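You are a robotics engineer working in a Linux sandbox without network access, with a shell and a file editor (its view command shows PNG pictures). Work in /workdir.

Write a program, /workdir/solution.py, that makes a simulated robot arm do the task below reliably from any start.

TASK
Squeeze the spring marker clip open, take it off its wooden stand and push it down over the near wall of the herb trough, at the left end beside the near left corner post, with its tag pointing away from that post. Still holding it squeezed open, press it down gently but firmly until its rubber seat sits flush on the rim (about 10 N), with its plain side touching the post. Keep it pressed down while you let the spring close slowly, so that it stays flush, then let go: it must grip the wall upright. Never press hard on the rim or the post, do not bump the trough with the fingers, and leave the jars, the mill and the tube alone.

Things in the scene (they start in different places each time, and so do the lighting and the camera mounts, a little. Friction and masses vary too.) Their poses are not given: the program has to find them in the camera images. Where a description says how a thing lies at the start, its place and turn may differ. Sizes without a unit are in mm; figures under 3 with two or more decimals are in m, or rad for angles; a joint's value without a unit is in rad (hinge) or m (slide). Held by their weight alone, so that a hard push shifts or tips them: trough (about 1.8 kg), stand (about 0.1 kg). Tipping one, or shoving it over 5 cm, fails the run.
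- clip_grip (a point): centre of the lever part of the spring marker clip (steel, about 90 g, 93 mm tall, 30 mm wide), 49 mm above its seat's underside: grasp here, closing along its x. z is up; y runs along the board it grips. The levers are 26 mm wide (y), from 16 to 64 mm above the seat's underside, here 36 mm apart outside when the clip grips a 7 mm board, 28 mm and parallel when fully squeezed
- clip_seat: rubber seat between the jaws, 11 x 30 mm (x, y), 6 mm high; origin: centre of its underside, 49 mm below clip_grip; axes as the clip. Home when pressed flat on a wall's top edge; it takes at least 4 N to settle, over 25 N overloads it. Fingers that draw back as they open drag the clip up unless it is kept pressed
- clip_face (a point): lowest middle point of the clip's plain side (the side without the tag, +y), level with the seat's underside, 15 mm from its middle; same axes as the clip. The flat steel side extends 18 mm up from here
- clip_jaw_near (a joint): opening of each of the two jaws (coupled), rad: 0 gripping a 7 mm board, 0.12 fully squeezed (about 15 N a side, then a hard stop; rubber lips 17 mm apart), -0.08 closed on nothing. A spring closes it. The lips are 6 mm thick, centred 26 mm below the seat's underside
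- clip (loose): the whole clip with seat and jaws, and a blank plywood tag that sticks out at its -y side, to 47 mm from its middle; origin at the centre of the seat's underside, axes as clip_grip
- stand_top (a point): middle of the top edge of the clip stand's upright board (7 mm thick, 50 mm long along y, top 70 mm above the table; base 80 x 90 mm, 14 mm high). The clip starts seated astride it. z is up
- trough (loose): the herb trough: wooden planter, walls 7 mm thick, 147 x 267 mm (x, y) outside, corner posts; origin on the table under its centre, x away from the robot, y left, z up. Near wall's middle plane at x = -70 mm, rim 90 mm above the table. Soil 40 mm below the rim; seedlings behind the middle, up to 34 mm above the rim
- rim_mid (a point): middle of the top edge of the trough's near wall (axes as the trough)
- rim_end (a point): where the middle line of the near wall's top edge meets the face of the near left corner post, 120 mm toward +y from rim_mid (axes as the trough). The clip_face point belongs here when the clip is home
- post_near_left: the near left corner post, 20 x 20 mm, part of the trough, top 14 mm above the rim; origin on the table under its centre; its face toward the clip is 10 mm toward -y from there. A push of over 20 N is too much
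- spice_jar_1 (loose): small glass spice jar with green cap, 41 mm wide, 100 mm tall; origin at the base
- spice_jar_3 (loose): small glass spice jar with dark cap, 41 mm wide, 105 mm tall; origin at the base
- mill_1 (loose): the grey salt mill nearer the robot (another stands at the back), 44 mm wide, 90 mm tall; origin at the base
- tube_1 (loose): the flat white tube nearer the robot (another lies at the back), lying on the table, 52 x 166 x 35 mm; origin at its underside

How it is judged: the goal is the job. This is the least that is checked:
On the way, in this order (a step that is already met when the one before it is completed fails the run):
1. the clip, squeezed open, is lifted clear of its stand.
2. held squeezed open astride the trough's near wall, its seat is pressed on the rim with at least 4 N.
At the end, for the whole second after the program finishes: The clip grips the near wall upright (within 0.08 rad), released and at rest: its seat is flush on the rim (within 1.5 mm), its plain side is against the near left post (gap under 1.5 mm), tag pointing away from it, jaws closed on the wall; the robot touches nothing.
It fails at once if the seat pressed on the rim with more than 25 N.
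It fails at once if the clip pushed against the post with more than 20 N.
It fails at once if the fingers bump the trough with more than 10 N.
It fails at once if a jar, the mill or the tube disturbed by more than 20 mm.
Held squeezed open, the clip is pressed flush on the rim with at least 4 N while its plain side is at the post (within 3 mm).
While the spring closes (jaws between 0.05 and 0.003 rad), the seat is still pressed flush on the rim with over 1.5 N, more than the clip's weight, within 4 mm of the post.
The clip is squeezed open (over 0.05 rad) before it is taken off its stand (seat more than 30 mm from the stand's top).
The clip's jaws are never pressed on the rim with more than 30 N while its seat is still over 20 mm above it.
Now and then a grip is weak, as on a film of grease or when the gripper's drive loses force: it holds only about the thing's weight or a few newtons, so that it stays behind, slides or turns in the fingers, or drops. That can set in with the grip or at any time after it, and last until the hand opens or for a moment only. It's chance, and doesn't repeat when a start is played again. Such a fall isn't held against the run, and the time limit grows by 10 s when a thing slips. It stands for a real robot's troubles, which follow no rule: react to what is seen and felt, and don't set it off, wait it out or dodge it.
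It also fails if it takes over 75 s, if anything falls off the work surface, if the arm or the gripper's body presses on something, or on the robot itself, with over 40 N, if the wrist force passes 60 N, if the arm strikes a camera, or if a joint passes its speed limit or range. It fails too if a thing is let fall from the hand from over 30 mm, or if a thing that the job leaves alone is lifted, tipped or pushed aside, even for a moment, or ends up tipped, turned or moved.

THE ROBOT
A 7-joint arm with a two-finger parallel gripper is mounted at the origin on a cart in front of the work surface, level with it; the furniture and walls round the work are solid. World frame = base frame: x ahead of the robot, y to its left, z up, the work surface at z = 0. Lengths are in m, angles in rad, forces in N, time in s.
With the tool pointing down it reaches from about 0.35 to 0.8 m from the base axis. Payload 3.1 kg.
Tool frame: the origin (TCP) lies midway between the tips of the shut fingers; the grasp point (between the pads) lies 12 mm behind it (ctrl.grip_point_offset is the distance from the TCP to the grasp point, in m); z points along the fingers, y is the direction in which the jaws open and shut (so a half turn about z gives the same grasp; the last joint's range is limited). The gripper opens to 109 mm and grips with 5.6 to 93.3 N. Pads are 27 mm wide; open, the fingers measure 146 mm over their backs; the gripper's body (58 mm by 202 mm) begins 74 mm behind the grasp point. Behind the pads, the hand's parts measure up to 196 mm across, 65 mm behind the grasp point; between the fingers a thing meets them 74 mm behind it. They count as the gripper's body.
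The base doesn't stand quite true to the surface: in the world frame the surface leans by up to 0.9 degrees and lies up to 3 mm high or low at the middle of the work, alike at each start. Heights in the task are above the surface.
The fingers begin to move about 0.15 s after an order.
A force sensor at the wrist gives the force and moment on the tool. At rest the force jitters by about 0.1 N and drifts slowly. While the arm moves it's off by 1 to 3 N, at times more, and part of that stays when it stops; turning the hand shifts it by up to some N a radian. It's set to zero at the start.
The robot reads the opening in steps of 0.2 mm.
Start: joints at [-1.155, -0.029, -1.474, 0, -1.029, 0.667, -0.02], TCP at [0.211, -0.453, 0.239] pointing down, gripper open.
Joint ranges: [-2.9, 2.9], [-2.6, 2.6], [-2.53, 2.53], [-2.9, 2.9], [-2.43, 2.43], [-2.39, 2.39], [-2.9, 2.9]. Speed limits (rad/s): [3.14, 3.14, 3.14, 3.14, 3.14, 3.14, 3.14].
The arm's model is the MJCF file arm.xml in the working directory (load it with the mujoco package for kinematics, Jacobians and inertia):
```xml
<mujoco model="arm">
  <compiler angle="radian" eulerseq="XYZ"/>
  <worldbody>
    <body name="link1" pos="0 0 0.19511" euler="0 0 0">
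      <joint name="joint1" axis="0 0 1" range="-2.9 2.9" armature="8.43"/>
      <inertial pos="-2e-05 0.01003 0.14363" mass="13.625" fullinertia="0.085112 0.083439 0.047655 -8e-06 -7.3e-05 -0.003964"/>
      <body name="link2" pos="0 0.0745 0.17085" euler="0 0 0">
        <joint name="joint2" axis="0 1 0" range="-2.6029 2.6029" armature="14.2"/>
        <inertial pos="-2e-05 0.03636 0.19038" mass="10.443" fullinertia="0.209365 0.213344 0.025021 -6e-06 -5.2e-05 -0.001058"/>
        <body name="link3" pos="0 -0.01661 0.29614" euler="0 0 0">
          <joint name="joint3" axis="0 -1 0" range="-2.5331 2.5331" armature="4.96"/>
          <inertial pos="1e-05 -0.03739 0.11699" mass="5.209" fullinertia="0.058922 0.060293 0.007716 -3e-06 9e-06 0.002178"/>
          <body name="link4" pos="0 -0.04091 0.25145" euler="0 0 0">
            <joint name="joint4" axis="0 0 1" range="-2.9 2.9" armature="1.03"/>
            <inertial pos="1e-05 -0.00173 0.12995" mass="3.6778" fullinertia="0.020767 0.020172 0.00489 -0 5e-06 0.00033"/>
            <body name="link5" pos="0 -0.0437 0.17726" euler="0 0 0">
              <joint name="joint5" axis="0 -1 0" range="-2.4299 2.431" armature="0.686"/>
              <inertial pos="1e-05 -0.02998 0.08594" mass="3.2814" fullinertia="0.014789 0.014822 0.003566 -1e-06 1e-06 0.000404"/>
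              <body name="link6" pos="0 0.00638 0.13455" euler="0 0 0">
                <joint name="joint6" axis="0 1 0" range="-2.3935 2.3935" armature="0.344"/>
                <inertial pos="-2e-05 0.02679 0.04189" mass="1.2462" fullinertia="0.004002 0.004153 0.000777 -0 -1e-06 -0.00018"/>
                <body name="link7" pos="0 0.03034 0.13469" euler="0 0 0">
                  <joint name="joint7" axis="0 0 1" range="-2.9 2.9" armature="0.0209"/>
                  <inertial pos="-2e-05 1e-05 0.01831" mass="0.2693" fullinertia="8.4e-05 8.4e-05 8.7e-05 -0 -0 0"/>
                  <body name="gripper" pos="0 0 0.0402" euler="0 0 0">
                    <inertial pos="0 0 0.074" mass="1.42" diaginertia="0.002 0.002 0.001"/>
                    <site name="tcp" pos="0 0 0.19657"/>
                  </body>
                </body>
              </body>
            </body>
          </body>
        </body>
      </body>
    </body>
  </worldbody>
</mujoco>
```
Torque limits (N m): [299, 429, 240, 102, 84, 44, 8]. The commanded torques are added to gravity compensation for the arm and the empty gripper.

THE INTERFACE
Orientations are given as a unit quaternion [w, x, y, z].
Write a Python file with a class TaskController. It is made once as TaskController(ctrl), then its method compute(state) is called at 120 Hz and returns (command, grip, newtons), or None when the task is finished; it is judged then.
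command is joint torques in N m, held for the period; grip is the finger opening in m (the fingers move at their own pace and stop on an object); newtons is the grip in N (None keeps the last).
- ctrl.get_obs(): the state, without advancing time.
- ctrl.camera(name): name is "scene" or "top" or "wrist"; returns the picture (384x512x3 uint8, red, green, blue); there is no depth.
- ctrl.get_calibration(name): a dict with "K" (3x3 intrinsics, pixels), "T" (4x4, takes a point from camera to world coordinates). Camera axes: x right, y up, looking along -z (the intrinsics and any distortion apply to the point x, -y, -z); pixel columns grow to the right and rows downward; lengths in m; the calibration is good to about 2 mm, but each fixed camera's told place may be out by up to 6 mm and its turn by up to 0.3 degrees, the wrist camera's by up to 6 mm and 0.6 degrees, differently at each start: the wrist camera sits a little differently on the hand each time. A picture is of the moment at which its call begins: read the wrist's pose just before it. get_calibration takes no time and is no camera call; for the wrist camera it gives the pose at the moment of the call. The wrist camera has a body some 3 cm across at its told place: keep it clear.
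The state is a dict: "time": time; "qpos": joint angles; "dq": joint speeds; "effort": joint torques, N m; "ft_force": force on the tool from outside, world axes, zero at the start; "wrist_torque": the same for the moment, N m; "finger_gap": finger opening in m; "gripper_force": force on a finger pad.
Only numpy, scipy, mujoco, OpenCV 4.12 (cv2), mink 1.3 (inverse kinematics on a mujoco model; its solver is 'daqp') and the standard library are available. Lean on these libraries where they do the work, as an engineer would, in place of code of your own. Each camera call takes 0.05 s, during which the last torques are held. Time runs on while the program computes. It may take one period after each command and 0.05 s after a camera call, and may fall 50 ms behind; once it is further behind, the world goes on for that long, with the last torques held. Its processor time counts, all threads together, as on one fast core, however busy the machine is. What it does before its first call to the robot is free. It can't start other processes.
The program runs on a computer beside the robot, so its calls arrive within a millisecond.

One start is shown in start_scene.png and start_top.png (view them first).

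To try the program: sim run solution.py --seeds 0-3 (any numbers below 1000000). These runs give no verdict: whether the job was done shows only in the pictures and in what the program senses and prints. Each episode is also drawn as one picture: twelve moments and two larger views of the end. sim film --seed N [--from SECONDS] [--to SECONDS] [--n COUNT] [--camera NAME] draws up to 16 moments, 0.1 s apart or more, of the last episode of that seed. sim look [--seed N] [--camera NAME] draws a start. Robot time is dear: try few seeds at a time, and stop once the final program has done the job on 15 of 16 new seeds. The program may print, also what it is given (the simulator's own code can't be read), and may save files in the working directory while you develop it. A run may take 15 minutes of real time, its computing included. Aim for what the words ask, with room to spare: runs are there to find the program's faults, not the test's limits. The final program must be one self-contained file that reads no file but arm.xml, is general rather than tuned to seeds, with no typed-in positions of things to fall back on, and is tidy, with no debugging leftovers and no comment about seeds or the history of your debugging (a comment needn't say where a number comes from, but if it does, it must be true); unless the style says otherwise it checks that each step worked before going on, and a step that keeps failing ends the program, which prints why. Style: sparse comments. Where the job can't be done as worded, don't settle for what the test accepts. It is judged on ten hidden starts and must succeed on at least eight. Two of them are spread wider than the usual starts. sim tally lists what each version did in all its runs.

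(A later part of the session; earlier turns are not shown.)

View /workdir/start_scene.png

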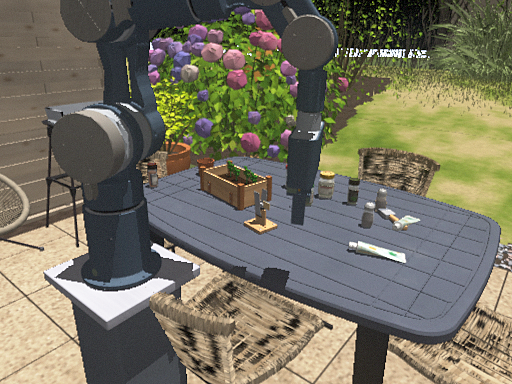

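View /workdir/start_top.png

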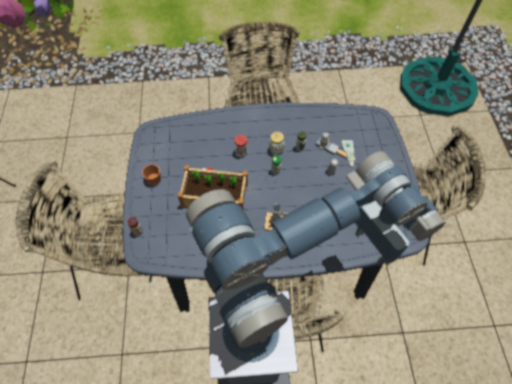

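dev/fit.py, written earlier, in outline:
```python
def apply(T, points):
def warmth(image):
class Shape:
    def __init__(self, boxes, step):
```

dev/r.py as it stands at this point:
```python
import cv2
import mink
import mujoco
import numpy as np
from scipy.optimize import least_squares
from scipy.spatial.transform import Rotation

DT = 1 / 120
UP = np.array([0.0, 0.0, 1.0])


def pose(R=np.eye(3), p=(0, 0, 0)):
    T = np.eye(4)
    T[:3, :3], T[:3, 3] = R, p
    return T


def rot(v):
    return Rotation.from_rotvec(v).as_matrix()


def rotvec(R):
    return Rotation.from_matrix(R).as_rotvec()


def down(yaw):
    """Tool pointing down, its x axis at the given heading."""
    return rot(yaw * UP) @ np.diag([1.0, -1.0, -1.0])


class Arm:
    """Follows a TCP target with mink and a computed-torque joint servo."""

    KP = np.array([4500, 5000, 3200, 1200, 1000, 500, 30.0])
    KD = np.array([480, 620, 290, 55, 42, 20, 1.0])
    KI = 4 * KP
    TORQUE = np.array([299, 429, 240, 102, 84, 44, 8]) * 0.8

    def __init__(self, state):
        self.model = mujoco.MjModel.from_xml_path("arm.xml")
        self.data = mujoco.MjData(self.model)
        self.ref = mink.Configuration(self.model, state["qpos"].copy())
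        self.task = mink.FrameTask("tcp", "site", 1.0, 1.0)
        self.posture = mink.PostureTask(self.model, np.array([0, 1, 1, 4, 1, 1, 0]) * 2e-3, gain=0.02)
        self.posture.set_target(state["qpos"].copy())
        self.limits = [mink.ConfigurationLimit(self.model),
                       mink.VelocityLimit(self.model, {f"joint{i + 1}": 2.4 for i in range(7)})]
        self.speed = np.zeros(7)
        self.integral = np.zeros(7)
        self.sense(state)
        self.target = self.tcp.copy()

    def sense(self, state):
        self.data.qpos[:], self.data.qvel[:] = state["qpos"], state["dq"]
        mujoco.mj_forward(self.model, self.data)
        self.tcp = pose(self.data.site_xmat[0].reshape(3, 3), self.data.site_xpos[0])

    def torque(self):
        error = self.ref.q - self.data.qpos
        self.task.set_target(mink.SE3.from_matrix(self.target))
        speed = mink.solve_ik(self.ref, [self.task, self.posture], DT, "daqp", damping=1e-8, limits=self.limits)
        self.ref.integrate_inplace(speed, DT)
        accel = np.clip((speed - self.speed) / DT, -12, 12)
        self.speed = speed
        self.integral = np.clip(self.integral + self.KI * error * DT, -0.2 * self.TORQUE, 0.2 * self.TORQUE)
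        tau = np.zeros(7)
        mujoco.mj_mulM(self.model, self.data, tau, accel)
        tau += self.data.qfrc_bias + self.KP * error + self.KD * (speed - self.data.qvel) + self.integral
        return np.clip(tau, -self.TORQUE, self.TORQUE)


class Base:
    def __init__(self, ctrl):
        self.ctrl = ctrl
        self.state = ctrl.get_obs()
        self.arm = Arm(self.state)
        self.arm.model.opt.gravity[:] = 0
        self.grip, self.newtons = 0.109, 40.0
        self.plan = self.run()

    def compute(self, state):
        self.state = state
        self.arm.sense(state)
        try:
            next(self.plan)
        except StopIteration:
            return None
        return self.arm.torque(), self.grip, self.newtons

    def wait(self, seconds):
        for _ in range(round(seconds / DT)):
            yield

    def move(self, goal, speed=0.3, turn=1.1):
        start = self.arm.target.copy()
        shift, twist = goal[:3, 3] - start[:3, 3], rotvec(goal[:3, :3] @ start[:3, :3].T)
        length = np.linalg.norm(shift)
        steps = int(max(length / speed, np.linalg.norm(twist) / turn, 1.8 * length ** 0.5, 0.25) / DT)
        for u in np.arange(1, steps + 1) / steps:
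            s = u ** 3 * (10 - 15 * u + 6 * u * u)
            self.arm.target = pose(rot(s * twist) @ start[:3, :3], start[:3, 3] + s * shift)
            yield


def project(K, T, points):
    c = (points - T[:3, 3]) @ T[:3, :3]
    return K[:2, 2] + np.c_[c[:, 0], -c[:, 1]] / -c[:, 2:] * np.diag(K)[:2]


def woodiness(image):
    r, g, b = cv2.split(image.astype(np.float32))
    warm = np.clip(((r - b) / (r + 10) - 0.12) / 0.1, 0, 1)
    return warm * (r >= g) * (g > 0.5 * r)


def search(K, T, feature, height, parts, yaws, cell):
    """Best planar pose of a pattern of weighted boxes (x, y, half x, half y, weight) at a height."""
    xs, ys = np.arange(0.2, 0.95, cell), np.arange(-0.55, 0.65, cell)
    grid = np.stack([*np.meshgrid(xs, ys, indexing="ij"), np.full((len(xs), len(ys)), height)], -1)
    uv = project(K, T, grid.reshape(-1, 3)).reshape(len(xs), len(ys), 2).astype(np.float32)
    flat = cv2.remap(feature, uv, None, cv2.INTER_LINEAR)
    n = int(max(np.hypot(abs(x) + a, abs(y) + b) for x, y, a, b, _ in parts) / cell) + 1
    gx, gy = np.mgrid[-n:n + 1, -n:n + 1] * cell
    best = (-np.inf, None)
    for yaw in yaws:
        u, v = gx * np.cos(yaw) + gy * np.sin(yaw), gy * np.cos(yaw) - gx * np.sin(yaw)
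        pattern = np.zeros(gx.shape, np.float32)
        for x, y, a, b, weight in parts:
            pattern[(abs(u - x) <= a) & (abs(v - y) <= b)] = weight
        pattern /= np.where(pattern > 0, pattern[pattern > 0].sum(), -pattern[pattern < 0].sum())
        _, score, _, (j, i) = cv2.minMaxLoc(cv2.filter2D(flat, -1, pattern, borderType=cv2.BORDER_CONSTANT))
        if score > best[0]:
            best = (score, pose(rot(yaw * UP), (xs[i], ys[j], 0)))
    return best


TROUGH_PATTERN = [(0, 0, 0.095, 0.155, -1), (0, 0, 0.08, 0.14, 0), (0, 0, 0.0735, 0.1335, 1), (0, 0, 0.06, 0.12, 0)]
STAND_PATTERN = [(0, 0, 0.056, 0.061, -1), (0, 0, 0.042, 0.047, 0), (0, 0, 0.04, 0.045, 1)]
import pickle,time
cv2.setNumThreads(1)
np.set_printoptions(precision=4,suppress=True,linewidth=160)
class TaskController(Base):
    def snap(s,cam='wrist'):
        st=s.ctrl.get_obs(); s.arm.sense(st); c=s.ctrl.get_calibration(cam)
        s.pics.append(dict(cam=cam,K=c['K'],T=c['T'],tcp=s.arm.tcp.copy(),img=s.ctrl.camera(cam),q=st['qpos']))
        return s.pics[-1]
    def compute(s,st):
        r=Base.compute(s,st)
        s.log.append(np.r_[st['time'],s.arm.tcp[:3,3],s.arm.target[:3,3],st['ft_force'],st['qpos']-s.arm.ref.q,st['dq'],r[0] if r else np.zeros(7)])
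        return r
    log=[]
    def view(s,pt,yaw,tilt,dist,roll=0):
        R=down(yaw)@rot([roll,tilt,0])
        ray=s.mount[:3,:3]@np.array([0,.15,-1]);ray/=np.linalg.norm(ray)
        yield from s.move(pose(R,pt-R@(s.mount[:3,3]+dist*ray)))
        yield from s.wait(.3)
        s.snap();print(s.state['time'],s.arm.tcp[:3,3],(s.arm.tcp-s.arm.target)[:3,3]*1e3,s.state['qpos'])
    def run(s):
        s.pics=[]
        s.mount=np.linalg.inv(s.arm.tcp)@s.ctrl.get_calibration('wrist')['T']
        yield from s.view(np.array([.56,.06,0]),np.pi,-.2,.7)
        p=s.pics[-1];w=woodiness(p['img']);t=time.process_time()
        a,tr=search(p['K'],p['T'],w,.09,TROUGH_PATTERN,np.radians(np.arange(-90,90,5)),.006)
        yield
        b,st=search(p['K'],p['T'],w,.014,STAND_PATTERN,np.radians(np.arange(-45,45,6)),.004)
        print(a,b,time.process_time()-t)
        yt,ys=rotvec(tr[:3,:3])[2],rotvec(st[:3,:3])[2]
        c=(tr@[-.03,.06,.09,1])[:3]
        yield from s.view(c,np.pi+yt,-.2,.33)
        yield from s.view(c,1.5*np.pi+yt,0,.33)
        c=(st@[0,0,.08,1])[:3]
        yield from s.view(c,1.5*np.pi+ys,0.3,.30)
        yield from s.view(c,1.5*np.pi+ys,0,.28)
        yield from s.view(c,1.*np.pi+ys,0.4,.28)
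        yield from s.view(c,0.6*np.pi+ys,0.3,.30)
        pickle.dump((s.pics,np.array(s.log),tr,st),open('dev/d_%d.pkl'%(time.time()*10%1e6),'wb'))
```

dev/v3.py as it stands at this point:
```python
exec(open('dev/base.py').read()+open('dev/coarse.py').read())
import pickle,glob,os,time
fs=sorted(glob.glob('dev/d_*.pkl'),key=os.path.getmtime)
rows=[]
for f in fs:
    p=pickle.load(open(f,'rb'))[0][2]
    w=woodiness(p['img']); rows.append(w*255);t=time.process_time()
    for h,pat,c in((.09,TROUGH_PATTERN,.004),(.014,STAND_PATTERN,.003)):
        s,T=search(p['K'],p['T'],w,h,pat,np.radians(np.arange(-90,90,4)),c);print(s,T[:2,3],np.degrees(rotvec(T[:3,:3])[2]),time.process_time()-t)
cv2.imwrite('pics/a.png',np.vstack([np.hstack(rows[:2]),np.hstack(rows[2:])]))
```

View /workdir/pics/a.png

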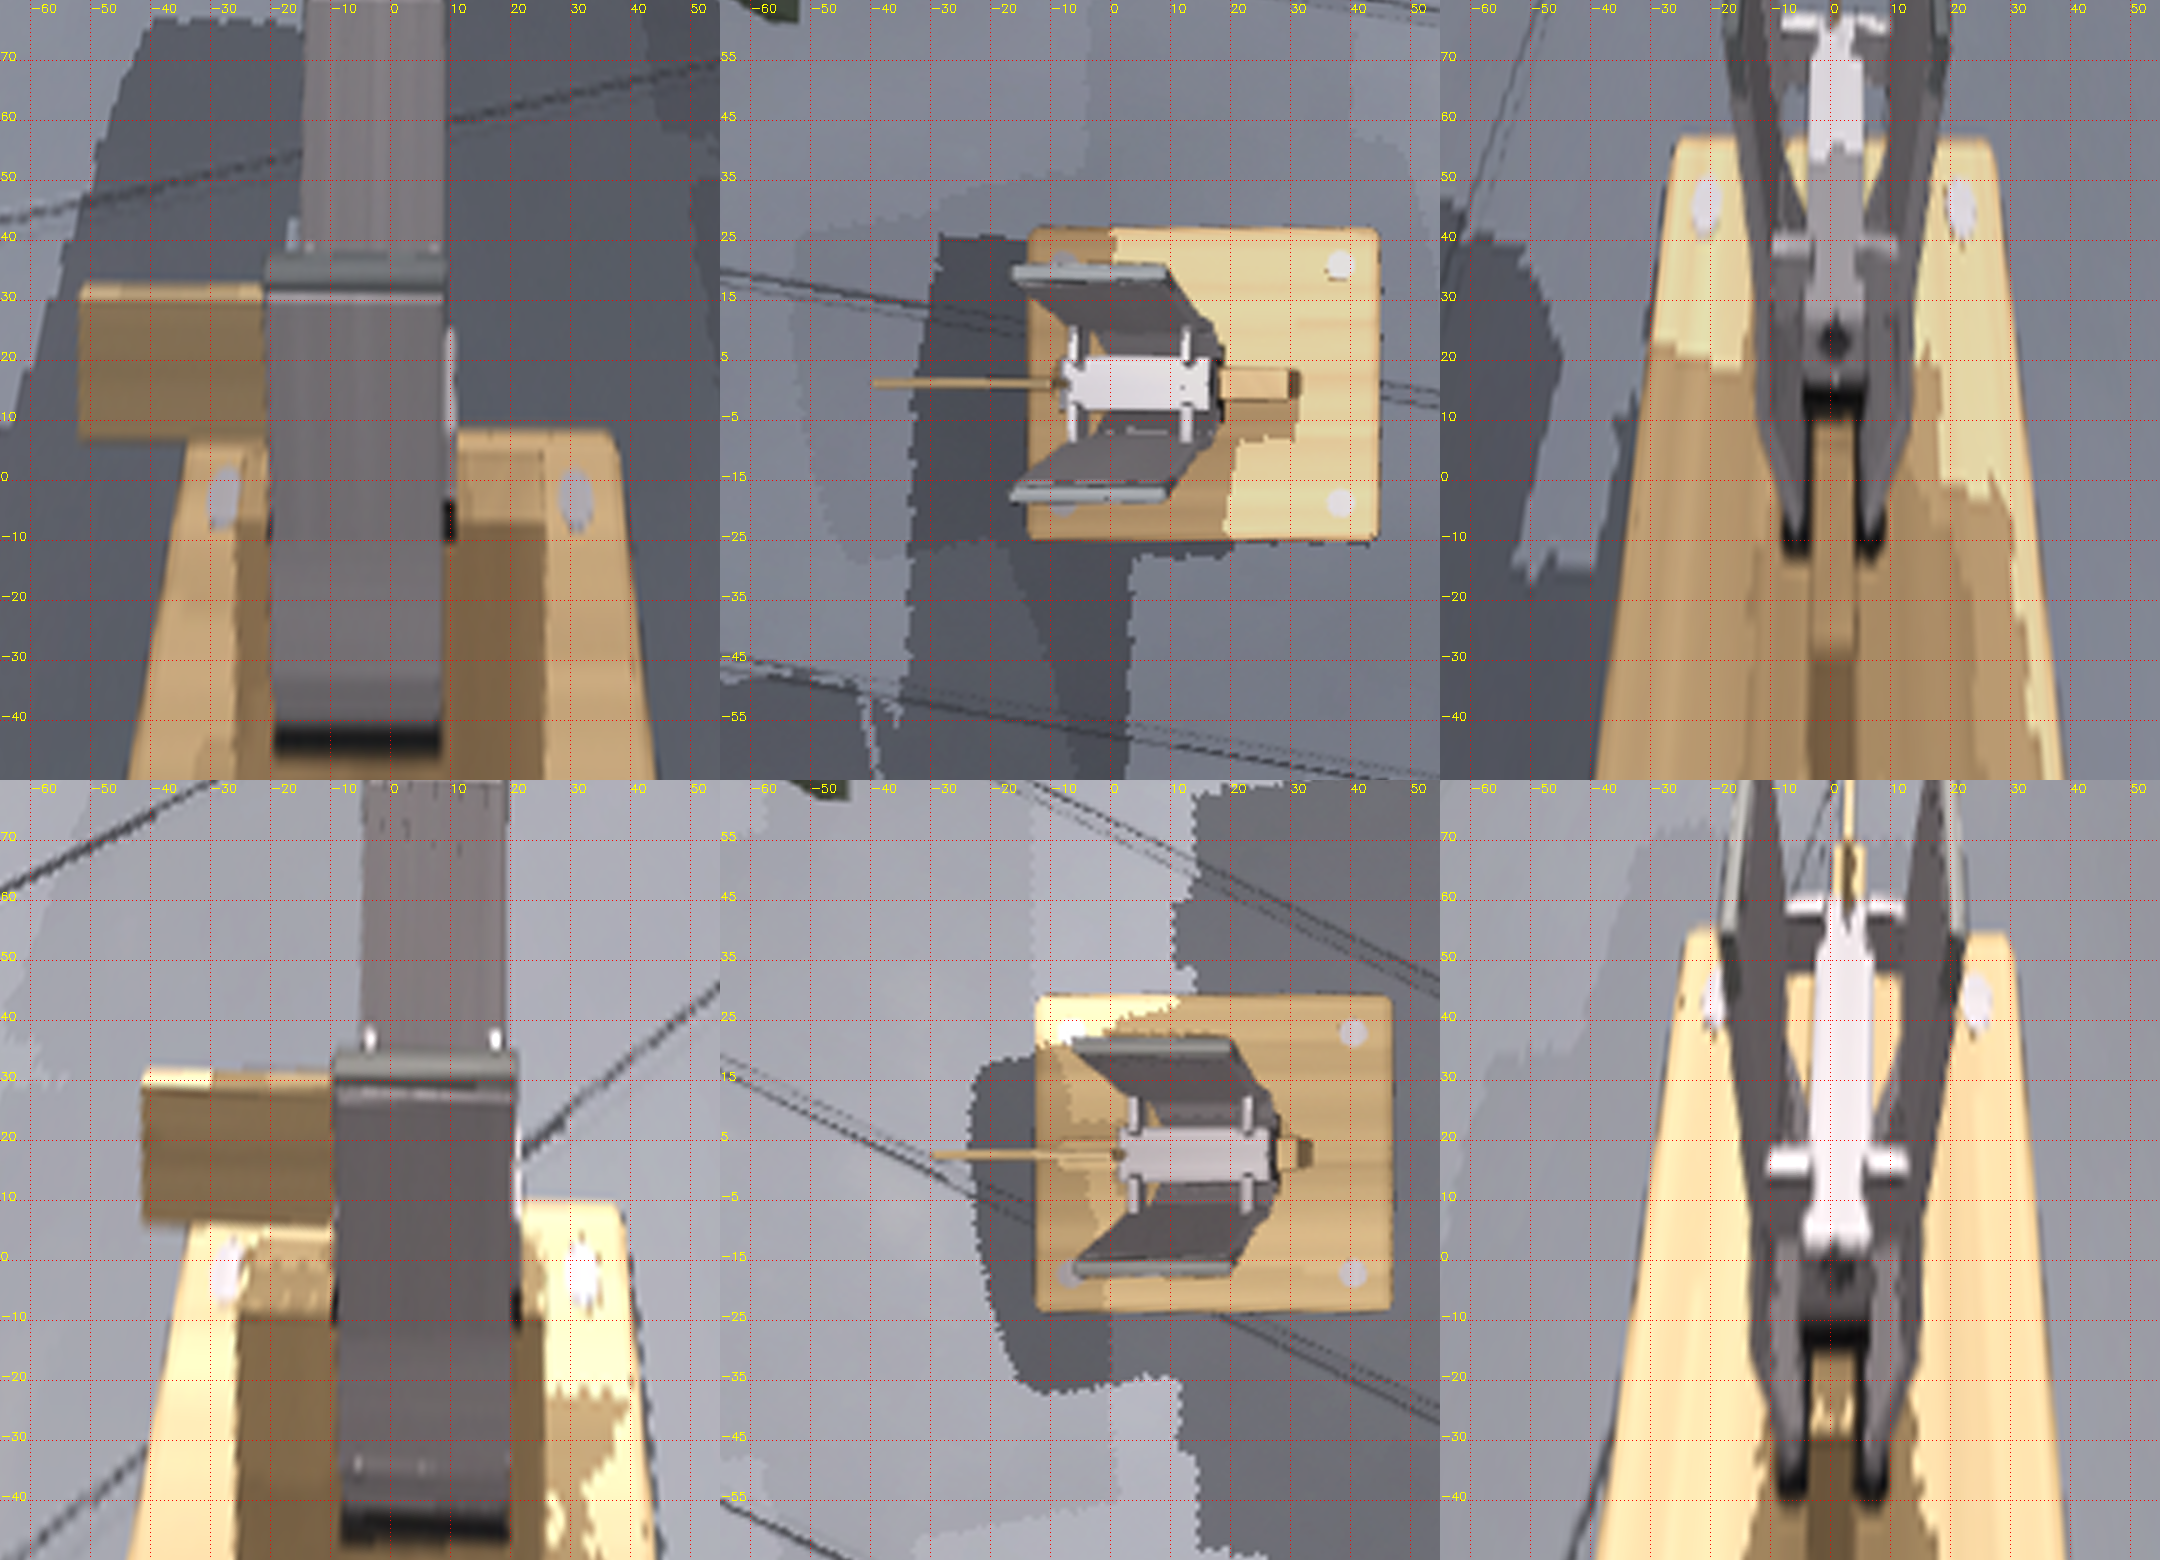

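```bash
cd /workdir; cat > solution.py <<'E'
"""Moves the spring marker clip from its stand to the near wall of the herb trough."""
from collections import deque
from dataclasses import dataclass

import cv2
import mink
import mujoco
import numpy as np
from scipy.optimize import least_squares
from scipy.spatial.transform import Rotation

cv2.setNumThreads(1)

DT = 1 / 120
X, Y, Z = np.eye(3)

RIM_HEIGHT, STAND_HEIGHT, GRIP_HEIGHT = 0.090, 0.070, 0.049
HOME = np.array([-0.070, 0.105, RIM_HEIGHT])  # the seat's final place, in the trough's frame
WORK_CENTRE = np.array([0.56, 0.06, 0.0])  # where the first picture is aimed

WIDE, LOOSE, SHUT = 0.109, 0.060, 0.0
SQUEEZE_N, PRESS_N, POST_N = 45.0, 10.0, 2.5


class Failure(Exception):
    pass


# ---------------------------------------------------------------- geometry

def pose(R=np.eye(3), p=(0, 0, 0)):
    T = np.eye(4)
    T[:3, :3], T[:3, 3] = R, p
    return T


def shift(x=0.0, y=0.0, z=0.0):
    return pose(p=(x, y, z))


def rot(v):
    return cv2.Rodrigues(np.array(v, float))[0]


def rotvec(R):
    return Rotation.from_matrix(R).as_rotvec()


def apply(T, points):
    return points @ T[:3, :3].T + T[:3, 3]


def unit(v):
    return v / np.linalg.norm(v, axis=-1, keepdims=True)


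def dot(a, b):
    return (a * b).sum(-1)


def heading(T):
    return np.arctan2(T[1, 0], T[0, 0])


def down(yaw):
    """Tool pointing down, its x axis at the given heading."""
    return rot(yaw * Z) @ np.diag([1.0, -1.0, -1.0])


def wrist_turn(T):
    """Roughly the last joint's angle at a tool pose."""
    return (np.arctan2(T[1, 3], T[0, 3]) - heading(T)) % (2 * np.pi) - np.pi


# ---------------------------------------------------------------- vision

class Shape:
    """A body made of boxes (centre and half sizes in mm, lean about y, wooden), with points along its edges."""

    def __init__(self, step, boxes):
        self.frames = np.array([pose(rot(lean * Y), np.array(centre) / 1e3) for centre, _, lean, _ in boxes])
        self.half = np.array([half for _, half, _, _ in boxes]) / 1e3
        self.wooden = np.array([wooden for *_, wooden in boxes])
        rows = []
        for T, half in zip(self.frames, self.half):
            for a, b, c in ((0, 1, 2), (1, 2, 0), (2, 0, 1)):
                count = int(2 * half[a] / step)
                for one, other in ((i * T[:3, b], j * T[:3, c]) for i in (-1, 1) for j in (-1, 1)):
                    middle = T[:3, 3] + half[b] * one + half[c] * other
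                    for t in np.linspace(-0.85, 0.85, count) * half[a]:
                        rows.append((middle + t * T[:3, a], T[:3, a], one, other))
        self.points, self.along, self.one, self.other = np.array(rows).transpose(1, 0, 2)

    def contour(self, eye):
        """Edge points on the boxes' outlines as seen from the eye, with their outward directions."""
        sight = eye - self.points
        keep = (dot(sight, self.one) > 0) != (dot(sight, self.other) > 0)
        outward = unit(np.cross(self.along[keep], sight[keep]))
        outward *= np.sign(dot(outward, (self.one + self.other)[keep]))[:, None]
        return self.points[keep], self.along[keep], outward


def trace(scene, eye, points):
    """For rays from the eye through the points: is the first thing hit wooden, and how far along (1: at the point)."""
    frames = np.concatenate([T @ shape.frames for shape, T in scene])
    half = np.concatenate([shape.half for shape, _ in scene])[:, None]
    wooden = np.concatenate([shape.wooden for shape, _ in scene])
    origin = (eye - frames[:, None, :3, 3]) @ frames[:, :3, :3]
    ray = (points - eye) @ frames[:, :3, :3] + 1e-12
    a, b = (-half - origin) / ray, (half - origin) / ray
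    near, far = np.minimum(a, b).max(2), np.maximum(a, b).min(2)
    near[near >= far] = np.inf
    return wooden[near.argmin(0)] & np.isfinite(near.min(0)), near.min(0)


TROUGH = Shape(0.006, [((x, 0, 45), (3.5, 120, 45), 0, True) for x in (-70, 70)]
               + [((0, y, 45), (60, 3.5, 45), 0, True) for y in (-130, 130)]
               + [((x, y, 52), (10, 10, 52), 0, True) for x in (-70, 70) for y in (-130, 130)]
               + [((0, 0, 25), (66.5, 126.5, 25), 0, True)])
STAND = Shape(0.003, [((0, 0, 7), (40, 45, 7), 0, True), ((0, 0, 42), (3.5, 25, 28), 0, True)])
CLIP = Shape(0.002, [((0, -31, 19), (1, 16, 11), 0, True), ((0, 0, 9.5), (5.5, 15, 9.5), 0, False)]
             + [box for s in (-1, 1) for box in (((s * 15.6, 0, 40), (1.3, 13, 24), s * 0.12, False),
                                                 ((s * 11.2, 0, 1), (1.5, 13, 16), s * 0.10, False),
                                                 ((s * 7.0, 0, -23), (3.0, 13, 6), 0, False))])

# Seen from above: rectangles (half x, half y, weight), each painted over the one before.
TROUGH_PATTERN = [(0.095, 0.155, -1), (0.080, 0.140, 0), (0.0735, 0.1335, 1), (0.060, 0.120, 0)]
STAND_PATTERN = [(0.056, 0.061, -1), (0.042, 0.047, 0), (0.040, 0.045, 1)]


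@dataclass
class Camera:
    K: np.ndarray
    T: np.ndarray

    def project(self, points):
        c = (points - self.T[:3, 3]) @ self.T[:3, :3]
        return self.K[:2, 2] + c[..., :2] / c[..., 2:] * (-self.K[0, 0], self.K[1, 1])


class Picture:
    def __init__(self, told, image):
        self.told, self.image = told, image
        r, g, b = cv2.split(image.astype(np.float32))
        warmth = np.clip(((r - b) / (r + b + 10) + 0.03) / 0.18, 0, 1)  # hardly changed by shadows
        self.warmth = cv2.GaussianBlur(warmth, (0, 0), 0.7)
        self.wood = (np.clip(3 * warmth - 1.5, 0, 1) * (r >= g) * (g > 0.5 * r)).astype(np.float32)

    @staticmethod
    def clear_of_hand(uv):
        u, v = uv.T
        return (u > 6) & (u < 505) & (v > 6) & ((v < 205) | ((abs(u - 240) < 70) & (v < 275)))


def sample(image, uv):
    return cv2.remap(image, uv.astype(np.float32), None, cv2.INTER_LINEAR)


def search(picture, pattern, height, cell):
    """Best match of a wooden pattern lying at a height: (score, x, y, yaw)."""
    xs, ys = np.arange(0.25, 0.90, cell), np.arange(-0.50, 0.60, cell)
    grid = np.stack(np.broadcast_arrays(xs[:, None], ys, height), -1)
    flat = sample(picture.wood, picture.told.project(grid))
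    n = int(np.hypot(*pattern[0][:2]) / cell) + 1
    gx, gy = np.mgrid[-n:n + 1, -n:n + 1] * cell
    matches = []
    for yaw in np.radians(np.arange(-90, 90, 5)):
        u, v = gx * np.cos(yaw) + gy * np.sin(yaw), gy * np.cos(yaw) - gx * np.sin(yaw)
        kernel = np.zeros(gx.shape, np.float32)
        for a, b, weight in pattern:
            kernel[(abs(u) <= a) & (abs(v) <= b)] = weight
        kernel /= np.where(kernel > 0, (kernel > 0).sum(), (kernel < 0).sum())
        _, score, _, (j, i) = cv2.minMaxLoc(cv2.filter2D(flat, -1, kernel, borderType=cv2.BORDER_CONSTANT))
        matches.append((score, xs[i], ys[j], yaw))
        yield
    return max(matches)


def expected_edges(camera, scene, which):
    """Visible borders between wood and anything else on one body: body points, pixels, normals leaving the wood."""
    shape, T = scene[which]
    eye = camera.T[:3, 3]
    points, along, outward = shape.contour(apply(np.linalg.inv(T), eye))
    inner, depth = trace(scene, eye, apply(T, points - 0.0004 * outward))
    outer, behind = trace(scene, eye, apply(T, points + 0.0012 * outward))
    uv = camera.project(apply(T, points))
    keep = (inner != outer) & (depth > 0.985) & (behind > 1) & Picture.clear_of_hand(uv)
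    tangent = camera.project(apply(T, points + 0.001 * along)) - uv
    normal = unit(tangent[:, ::-1] * (1, -1))
    away = camera.project(apply(T, points + 0.001 * outward)) - uv
    normal *= (np.sign(dot(away, normal)) * np.where(inner, 1, -1))[:, None]
    return points[keep], uv[keep], normal[keep]


def match_edges(picture, uv, normal, reach):
    """Looks along each normal for the end of the wood: (offset in pixels, found)."""
    if not len(uv):
        return np.zeros(0), np.zeros(0, bool)
    steps = np.arange(-reach - 1, reach + 1.1, 0.5)
    profile = sample(picture.warmth, uv[:, None] + steps[:, None] * normal[:, None])
    drop = profile[:, :-2] - profile[:, 2:]
    peak = np.clip(drop.argmax(1), 1, drop.shape[1] - 2)
    a, b, c = (drop[np.arange(len(uv)), peak + k] for k in (-1, 0, 1))
    return steps[peak + 1] + 0.5 * np.clip(0.5 * (a - c) / np.minimum(a - 2 * b + c, -1e-6), -1, 1), b > 0.18


def agreement(views, scene, which, reach=1.5):
    """Share of a body's expected edges that the pictures show."""
    found = [match_edges(picture, *expected_edges(camera, scene, which)[1:], reach)[1] for picture, camera in views]
    found = np.concatenate(found)
    return found.sum() / (len(found) + 3)


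def fit(model, x, spread, bodies, reaches):
    """Adjusts x so that model(x) = (views, scene) explains the edges of the given bodies."""
    start = x.copy()
    for reach in reaches:
        views, scene = model(x)
        matches = []
        for index, (picture, camera) in enumerate(views):
            for body in bodies:
                points, uv, normal = expected_edges(camera, scene, body)
                offset, found = match_edges(picture, uv, normal, reach)
                matches.append((index, body, points[found], (uv + offset[:, None] * normal)[found], normal[found]))
                yield

        def residual(x):
            views, scene = model(x)
            return np.concatenate([dot(views[i][1].project(apply(scene[body][1], points)) - uv, normal)
                                   for i, body, points, uv, normal in matches] + [(x - start) / spread])

        for _ in range(2):
            x = least_squares(residual, x, loss="cauchy", f_scale=reach / 4, x_scale=spread, max_nfev=3).x
            yield from (None for _ in range(4))
    return x


class World:
    """Poses of the trough and the stand, fitted together with the surface and the wrist camera's errors."""

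    # mount turn and place, focal length, principal point, surface lean and height, trough, stand
    SPREAD = np.array([0.007] * 3 + [0.004] * 3 + [0.004, 2, 2] + [0.01, 0.01, 0.003] + [0.1, 0.1, 1] * 2)

    def __init__(self, trough, stand):
        self.x = np.r_[np.zeros(12), trough, stand]

    def view(self, picture, x=None):
        x = self.x if x is None else x
        K = picture.told.K * (1 + x[6], 1 + x[6], 1)
        K[:2, 2] += x[7:9]
        return picture, Camera(K, picture.told.T @ pose(rot(x[:3]), x[3:6]))

    def scene(self, x=None):
        x = self.x if x is None else x
        surface = pose(rot([x[9], x[10], 0]), WORK_CENTRE + x[11] * Z) @ pose(p=-WORK_CENTRE)
        return [(shape, surface @ pose(rot(yaw * Z), (px, py, 0)))
                for shape, (px, py, yaw) in ((TROUGH, x[12:15]), (STAND, x[15:18]))]

    @property
    def trough(self):
        return self.scene()[0][1]

    @property
    def stand(self):
        return self.scene()[1][1]

    def refine(self, pictures, reaches, free=slice(None)):
        def model(part):
            x = self.x.copy()
            x[free] = part
            return [self.view(picture, x) for picture in pictures], self.scene(x)

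        self.x[free] = yield from fit(model, self.x[free].copy(), self.SPREAD[free], (0, 1), reaches)

    def find_clip(self, pictures, guesses):
        """Pose of the clip astride a board, starting from the best of the guesses, and how well it is seen."""
        views, scene = [self.view(picture) for picture in pictures], self.scene()
        scores = []
        for T in guesses:
            scores.append(agreement(views, scene + [(CLIP, T)], 2))
            yield
        guess = guesses[np.argmax(scores)]

        def model(x):
            return views, scene + [(CLIP, guess @ pose(rot(x[2] * X), (0, x[0], x[1])))]

        x = yield from fit(model, np.zeros(3), np.array([0.01, 0.005, 0.05]), (2,), (4, 2.5, 1.5))
        scene = model(x)[1]
        return scene[2][1], agreement(views, scene, 2)


# ---------------------------------------------------------------- arm

class Arm:
    """Follows a TCP target: mink gives the joint reference, a PID servo the torques."""

    KP = np.array([4500, 5000, 3200, 1200, 1000, 500, 30.0])
    KD = np.array([480, 620, 290, 55, 42, 20, 1.0])
    KI = 4 * KP
    TORQUE = 0.8 * np.array([299, 429, 240, 102, 84, 44, 8])

    def __init__(self, state):
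        self.model = mujoco.MjModel.from_xml_path("arm.xml")
        self.model.opt.gravity[:] = 0  # the robot compensates it
        self.data = mujoco.MjData(self.model)
        self.reference = mink.Configuration(self.model, state["qpos"].copy())
        self.task = mink.FrameTask("tcp", "site", 1.0, 1.0)
        self.posture = mink.PostureTask(self.model, 2e-3 * np.array([0, 1, 1, 4, 1, 1, 0]), gain=0.02)
        self.posture.set_target(state["qpos"].copy())
        self.limits = [mink.ConfigurationLimit(self.model, min_distance_from_limits=0.05),
                       mink.VelocityLimit(self.model, {f"joint{i + 1}": 2.4 for i in range(7)})]
        self.speed, self.integral = np.zeros(7), np.zeros(7)
        self.sense(state)
        self.target = self.tcp.copy()

    def sense(self, state):
        self.data.qpos[:], self.data.qvel[:] = state["qpos"], state["dq"]
        mujoco.mj_forward(self.model, self.data)
        self.tcp = pose(self.data.site_xmat[0].reshape(3, 3), self.data.site_xpos[0])

    def torque(self):
        error = self.reference.q - self.data.qpos
        self.task.set_target(mink.SE3.from_matrix(self.target))
        speed = mink.solve_ik(self.reference, [self.task, self.posture], DT, "daqp", damping=1e-8, limits=self.limits)
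        self.reference.integrate_inplace(speed, DT)
        tau = np.zeros(7)
        mujoco.mj_mulM(self.model, self.data, tau, np.clip((speed - self.speed) / DT, -12, 12))
        self.speed = speed
        self.integral = np.clip(self.integral + self.KI * error * DT, -0.2 * self.TORQUE, 0.2 * self.TORQUE)
        tau += self.data.qfrc_bias + self.KP * error + self.KD * (speed - self.data.qvel) + self.integral
        return np.clip(tau, -self.TORQUE, self.TORQUE)


# ---------------------------------------------------------------- task

class TaskController:
    """The plan is a generator that yields once per control period."""

    def __init__(self, ctrl):
        self.ctrl = ctrl
        self.state = ctrl.get_obs()
        self.arm = Arm(self.state)
        self.mount = np.linalg.inv(self.arm.tcp) @ ctrl.get_calibration("wrist")["T"]
        self.grip = WIDE
        self.forces, self.zero = deque(maxlen=24), np.zeros(3)
        self.world = self.grasp = None
        self.plan = self.run()

    def compute(self, state):
        self.state = state
        self.arm.sense(state)
        self.forces.append(state["ft_force"])
        try:
            next(self.plan)
        except StopIteration:
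            return None
        except Failure as failure:
            print(f"Giving up: {failure}")
            return None
        return self.arm.torque(), self.grip, SQUEEZE_N

    # ---- primitives

    @property
    def gap(self):
        return self.state["finger_gap"]

    @property
    def force(self):
        return np.mean(list(self.forces)[-3:], 0) - self.zero

    def say(self, text):
        print(f"{self.state['time']:5.1f} s  {text}")

    def wait(self, seconds):
        for _ in range(round(seconds / DT)):
            yield

    def tare(self):
        yield from self.wait(0.35)
        self.zero = np.mean(self.forces, 0)

    def move(self, goal, speed=0.3, stop=lambda: False):
        """Minimum-jerk move that turns the way round the wrist allows. Returns False if stopped early."""
        start = self.arm.target.copy()
        path = goal[:3, 3] - start[:3, 3]
        swing = np.arctan2(goal[1, 3], goal[0, 3]) - np.arctan2(start[1, 3], start[0, 3])
        spin = wrist_turn(goal) - wrist_turn(start)
        tilt = rotvec(start[:3, :3].T @ rot((spin - swing) * Z) @ goal[:3, :3])
        length, lean = np.linalg.norm(path), np.linalg.norm(tilt)
        steps = int(max(length / speed, abs(spin) / 1.15, 2 * length ** 0.5, 1.6 * lean ** 0.5, 0.25) / DT)
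        for u in np.arange(1, steps + 1) / steps:
            if stop():
                return False
            s = u ** 3 * (10 - 15 * u + 6 * u * u)
            R = rot(s * (swing - spin) * Z) @ start[:3, :3] @ rot(s * tilt)
            self.arm.target = pose(R, start[:3, 3] + s * path)
            yield
        return True

    def snap(self):
        yield from self.wait(0.25)
        told = self.ctrl.get_calibration("wrist")
        picture = Picture(Camera(told["K"], told["T"]), self.ctrl.camera("wrist"))
        yield
        return picture

    def look(self, point, yaw, tilt, distance):
        R = down(yaw) @ rot(tilt * Y)
        ray = self.mount[:3, :3] @ unit(np.array([0, 0.15, -1]))
        yield from self.move(pose(R, point - R @ (self.mount[:3, 3] + distance * ray)))
        return (yield from self.snap())

    # ---- steps

    def survey(self):
        overview = yield from self.look(WORK_CENTRE, np.pi, -0.2, 0.7)
        trough = yield from search(overview, TROUGH_PATTERN, RIM_HEIGHT, 0.006)
        stand = yield from search(overview, STAND_PATTERN, 0.014, 0.004)
        self.say(f"{trough} {stand}")
        self.world = world = World(trough[1:], stand[1:])
        yield from world.refine([overview], (8, 4), slice(12, 18))
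        corner, top = apply(world.trough, np.array([-0.03, 0.06, RIM_HEIGHT])), world.stand[:3, 3] + 0.08 * Z
        pictures = [overview]
        for point, yaw, tilt, distance in ((corner, heading(world.trough) + 1.5 * np.pi, 0, 0.33),
                                           (corner, heading(world.trough) + np.pi, -0.1, 0.33),
                                           (top, heading(world.stand) + np.pi, 0.35, 0.29),
                                           (top, heading(world.stand) + 1.5 * np.pi, 0.2, 0.29)):
            pictures.append((yield from self.look(point, yaw, tilt, distance)))
        yield from world.refine(pictures, (10, 5, 2.5, 2))
        guesses = [world.stand @ shift(0, y, STAND_HEIGHT) for y in np.arange(-0.012, 0.013, 0.003)]
        clip, seen = yield from world.find_clip(pictures[-2:], guesses)
        views = [world.view(p) for p in pictures]
        rel = np.linalg.inv(world.stand) @ clip
        self.say(f"{world.x * 1e3} {seen} {rel[:3, 3] * 1e3} {rotvec(rel[:3, :3])} {agreement(views, world.scene(), 0)} {agreement(views, world.scene(), 1)}")
        return world.stand @ shift(0, rel[1, 3], STAND_HEIGHT)

    def run(self):
        clip = yield from self.survey()
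        self.grasp = pose(down(1.5 * np.pi), (GRIP_HEIGHT - self.ctrl.grip_point_offset) * Z)
        self.grip = LOOSE
        yield from self.move(clip @ shift(z=0.05) @ self.grasp)
        yield from self.move(clip @ self.grasp, 0.06)
        yield from self.tare()
        self.say("squeeze")
        for self.grip in np.arange(0.046, 0.02, -0.015 * DT):
            yield
        self.grip = SHUT
        yield from self.wait(0.4)
        yield from self.snap()
        self.say(f"lift {self.gap} {self.force}")
        yield from self.move(clip @ shift(z=0.05) @ self.grasp, 0.06)
        home = self.world.trough @ pose(p=HOME)
        yield from self.move(clip @ shift(z=0.11) @ self.grasp)
        yield from self.snap()
        yield from self.move(home @ shift(0, -0.006, 0.09) @ self.grasp)
        yield from self.move(home @ shift(0, -0.006, 0.04) @ self.grasp)
        yield from self.snap()
        yield from self.tare()
        self.say("descend")
        yield from self.move(home @ shift(0, -0.006, 0.006) @ self.grasp, 0.025)
        yield from self.tare()
        axes = home[:3, :3]

        def comply(wanted, mask):
            f = self.force @ axes
            v = np.clip(0.001 * (f - wanted), -0.005, 0.005) * mask
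            self.arm.target[:3, 3] += axes @ v * DT
            return f

        def where():
            return (np.linalg.inv(home) @ self.arm.tcp @ np.linalg.inv(self.grasp))[:3, 3] * 1e3

        for _ in range(500):
            f = comply(np.array([0, -5, 0]), Y)
            if f[1] < -POST_N:
                break
            yield
        self.say(f"post {where()} {f}")
        for _ in range(360):
            f = comply(np.array([0, -POST_N, PRESS_N]), Y + Z)
            yield
        self.say(f"pressed {where()} {f}")
        yield from self.snap()
        for self.grip in np.arange(self.gap - 0.002, 0.043, 0.004 * DT):
            f = comply(np.array([0, -POST_N, PRESS_N]), (Y + Z) * (self.gap < 0.0385))
            yield
        self.say(f"released {where()} {f}")
        self.grip = LOOSE
        yield from self.wait(0.5)
        yield from self.move(self.arm.target @ shift(z=-0.06))
        self.grip = WIDE
        pictures = []
        for yaw, tilt in ((1.5, 0.2), (1.0, 0.45)):
            pictures.append((yield from self.look(home[:3, 3] + 0.01 * Z, heading(home) + yaw * np.pi, tilt, 0.29)))
E
cat > dev/wrap.py <<'E'


import pickle, time, os
np.set_printoptions(precision=3, suppress=True, linewidth=170)
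_TC = TaskController
class TaskController(_TC):
    def __init__(s, ctrl):
        s.log, s.pics = [], []
        s.name = 'dev/logs/%d.pkl' % (time.time() * 10 % 1e7)
        print(s.name)
        _TC.__init__(s, ctrl)
    def snap(s, *a, **k):
        p = yield from _TC.snap(s, *a, **k)
        s.pics.append(dict(t=s.state['time'], K=p.told.K, T=p.told.T, img=p.image, tcp=s.arm.tcp.copy(), gap=s.gap))
        return p
    def dump(s):
        pickle.dump(dict(pics=s.pics, log=np.array(s.log), x=None if s.world is None else s.world.x), open(s.name, 'wb'))
    def compute(s, st):
        r = _TC.compute(s, st)
        s.log.append(np.r_[st['time'], s.arm.tcp[:3, 3], s.arm.target[:3, 3], st['ft_force'] - s.zero, st['wrist_torque'], st['finger_gap'], s.grip, st['gripper_force'], st['qpos']])
        if r is None: s.dump()
        return r
E
cat > dev/go.sh <<'E'
cd /workdir; mkdir -p dev/logs; cat solution.py dev/wrap.py $2 > dev/r.py; sim run dev/r.py --seeds $1
E
cat > dev/show.py <<'E'
import sys,pickle,glob,os,cv2,numpy as np
np.set_printoptions(precision=2,suppress=True,linewidth=200)
sys.path.insert(0,'.');import solution as S
def load(k):
    f=sorted(glob.glob('dev/logs/*.pkl'),key=os.path.getmtime)[int(k)] if int(k)<0 else 'dev/logs/%s.pkl'%k
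    return pickle.load(open(f,'rb'))
if __name__=='__main__':
    d=load(sys.argv[1]);l=d['log'];w=S.World([0]*3,[0]*3);w.x=d['x'];H=w.trough@S.pose(p=S.HOME)
    if len(sys.argv)>2:
        a,b,n=map(float,sys.argv[2:5]);I=np.linalg.inv(H)
        for r in l[(l[:,0]>a)&(l[:,0]<b)][::int(n)]:
            print('%.2f'%r[0],S.apply(I,r[1:4])*1e3-[0,0,37.5],S.apply(I,r[4:7])*1e3-[0,0,37.5],'F',r[7:10]@H[:3,:3],'M',r[10:13]@H[:3,:3],'gap %.1f %.1f %.1f'%(r[13]*1e3,r[14]*1e3,r[15]))
    ims=[cv2.putText(cv2.resize(p['img'][100:320,130:350],None,fx=3,fy=3,interpolation=cv2.INTER_CUBIC),'%.1f'%p['t'],(5,20),0,.7,(255,0,0),2) for p in d['pics'][5:]]
    ims+=[ims[0]*0]*(-len(ims)%3)
    cv2.imwrite('pics/a.png',np.vstack([np.hstack(ims[i:i+3]) for i in range(0,len(ims),3)])[...,::-1])
E
sh dev/go.sh 4; python dev/show.py -1 12 40 15
```

View /workdir/pics/a.png

```text
seed 4: stopped at 7.92 s: joint 6 passed its speed limit (7.92 s)
  peaks (forces smoothed over 0.04 s; joint_speed as a share of its limit): {'wrist_N': 19.46, 'joint_speed': 1.16}
  printed:
    dev/logs/2157397.pkl
      3.0 s  (0.8729422688484192, np.float64(0.6040000000000003), np.float64(0.05200000000000049), np.float64(-0.2617993877991494)) (0.7794156074523926, np.float64(0.7780000000000005), np.float64(0.4080000000000008), np.float64(-0.4363323129985824))
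seed 4 drawn, picture: /workdir/pics/film_10_4.png
1 run
Traceback (most recent call last):
  File "/workdir/dev/show.py", line 8, in <module>
    d=load(sys.argv[1]);l=d['log'];w=S.World([0]*3,[0]*3);w.x=d['x'];H=w.trough@S.pose(p=S.HOME)
  File "/workdir/dev/show.py", line 5, in load
    f=sorted(glob.glob('dev/logs/*.pkl'),key=os.path.getmtime)[int(k)] if int(k)<0 else 'dev/logs/%s.pkl'%k
      ~~~~~~~~~~~~~~~~~~~~~~~~~~~~~~~~~~~~~~~~~~~~~~~~~~~~~~~~^^^^^^^^
IndexError: list index out of range
```

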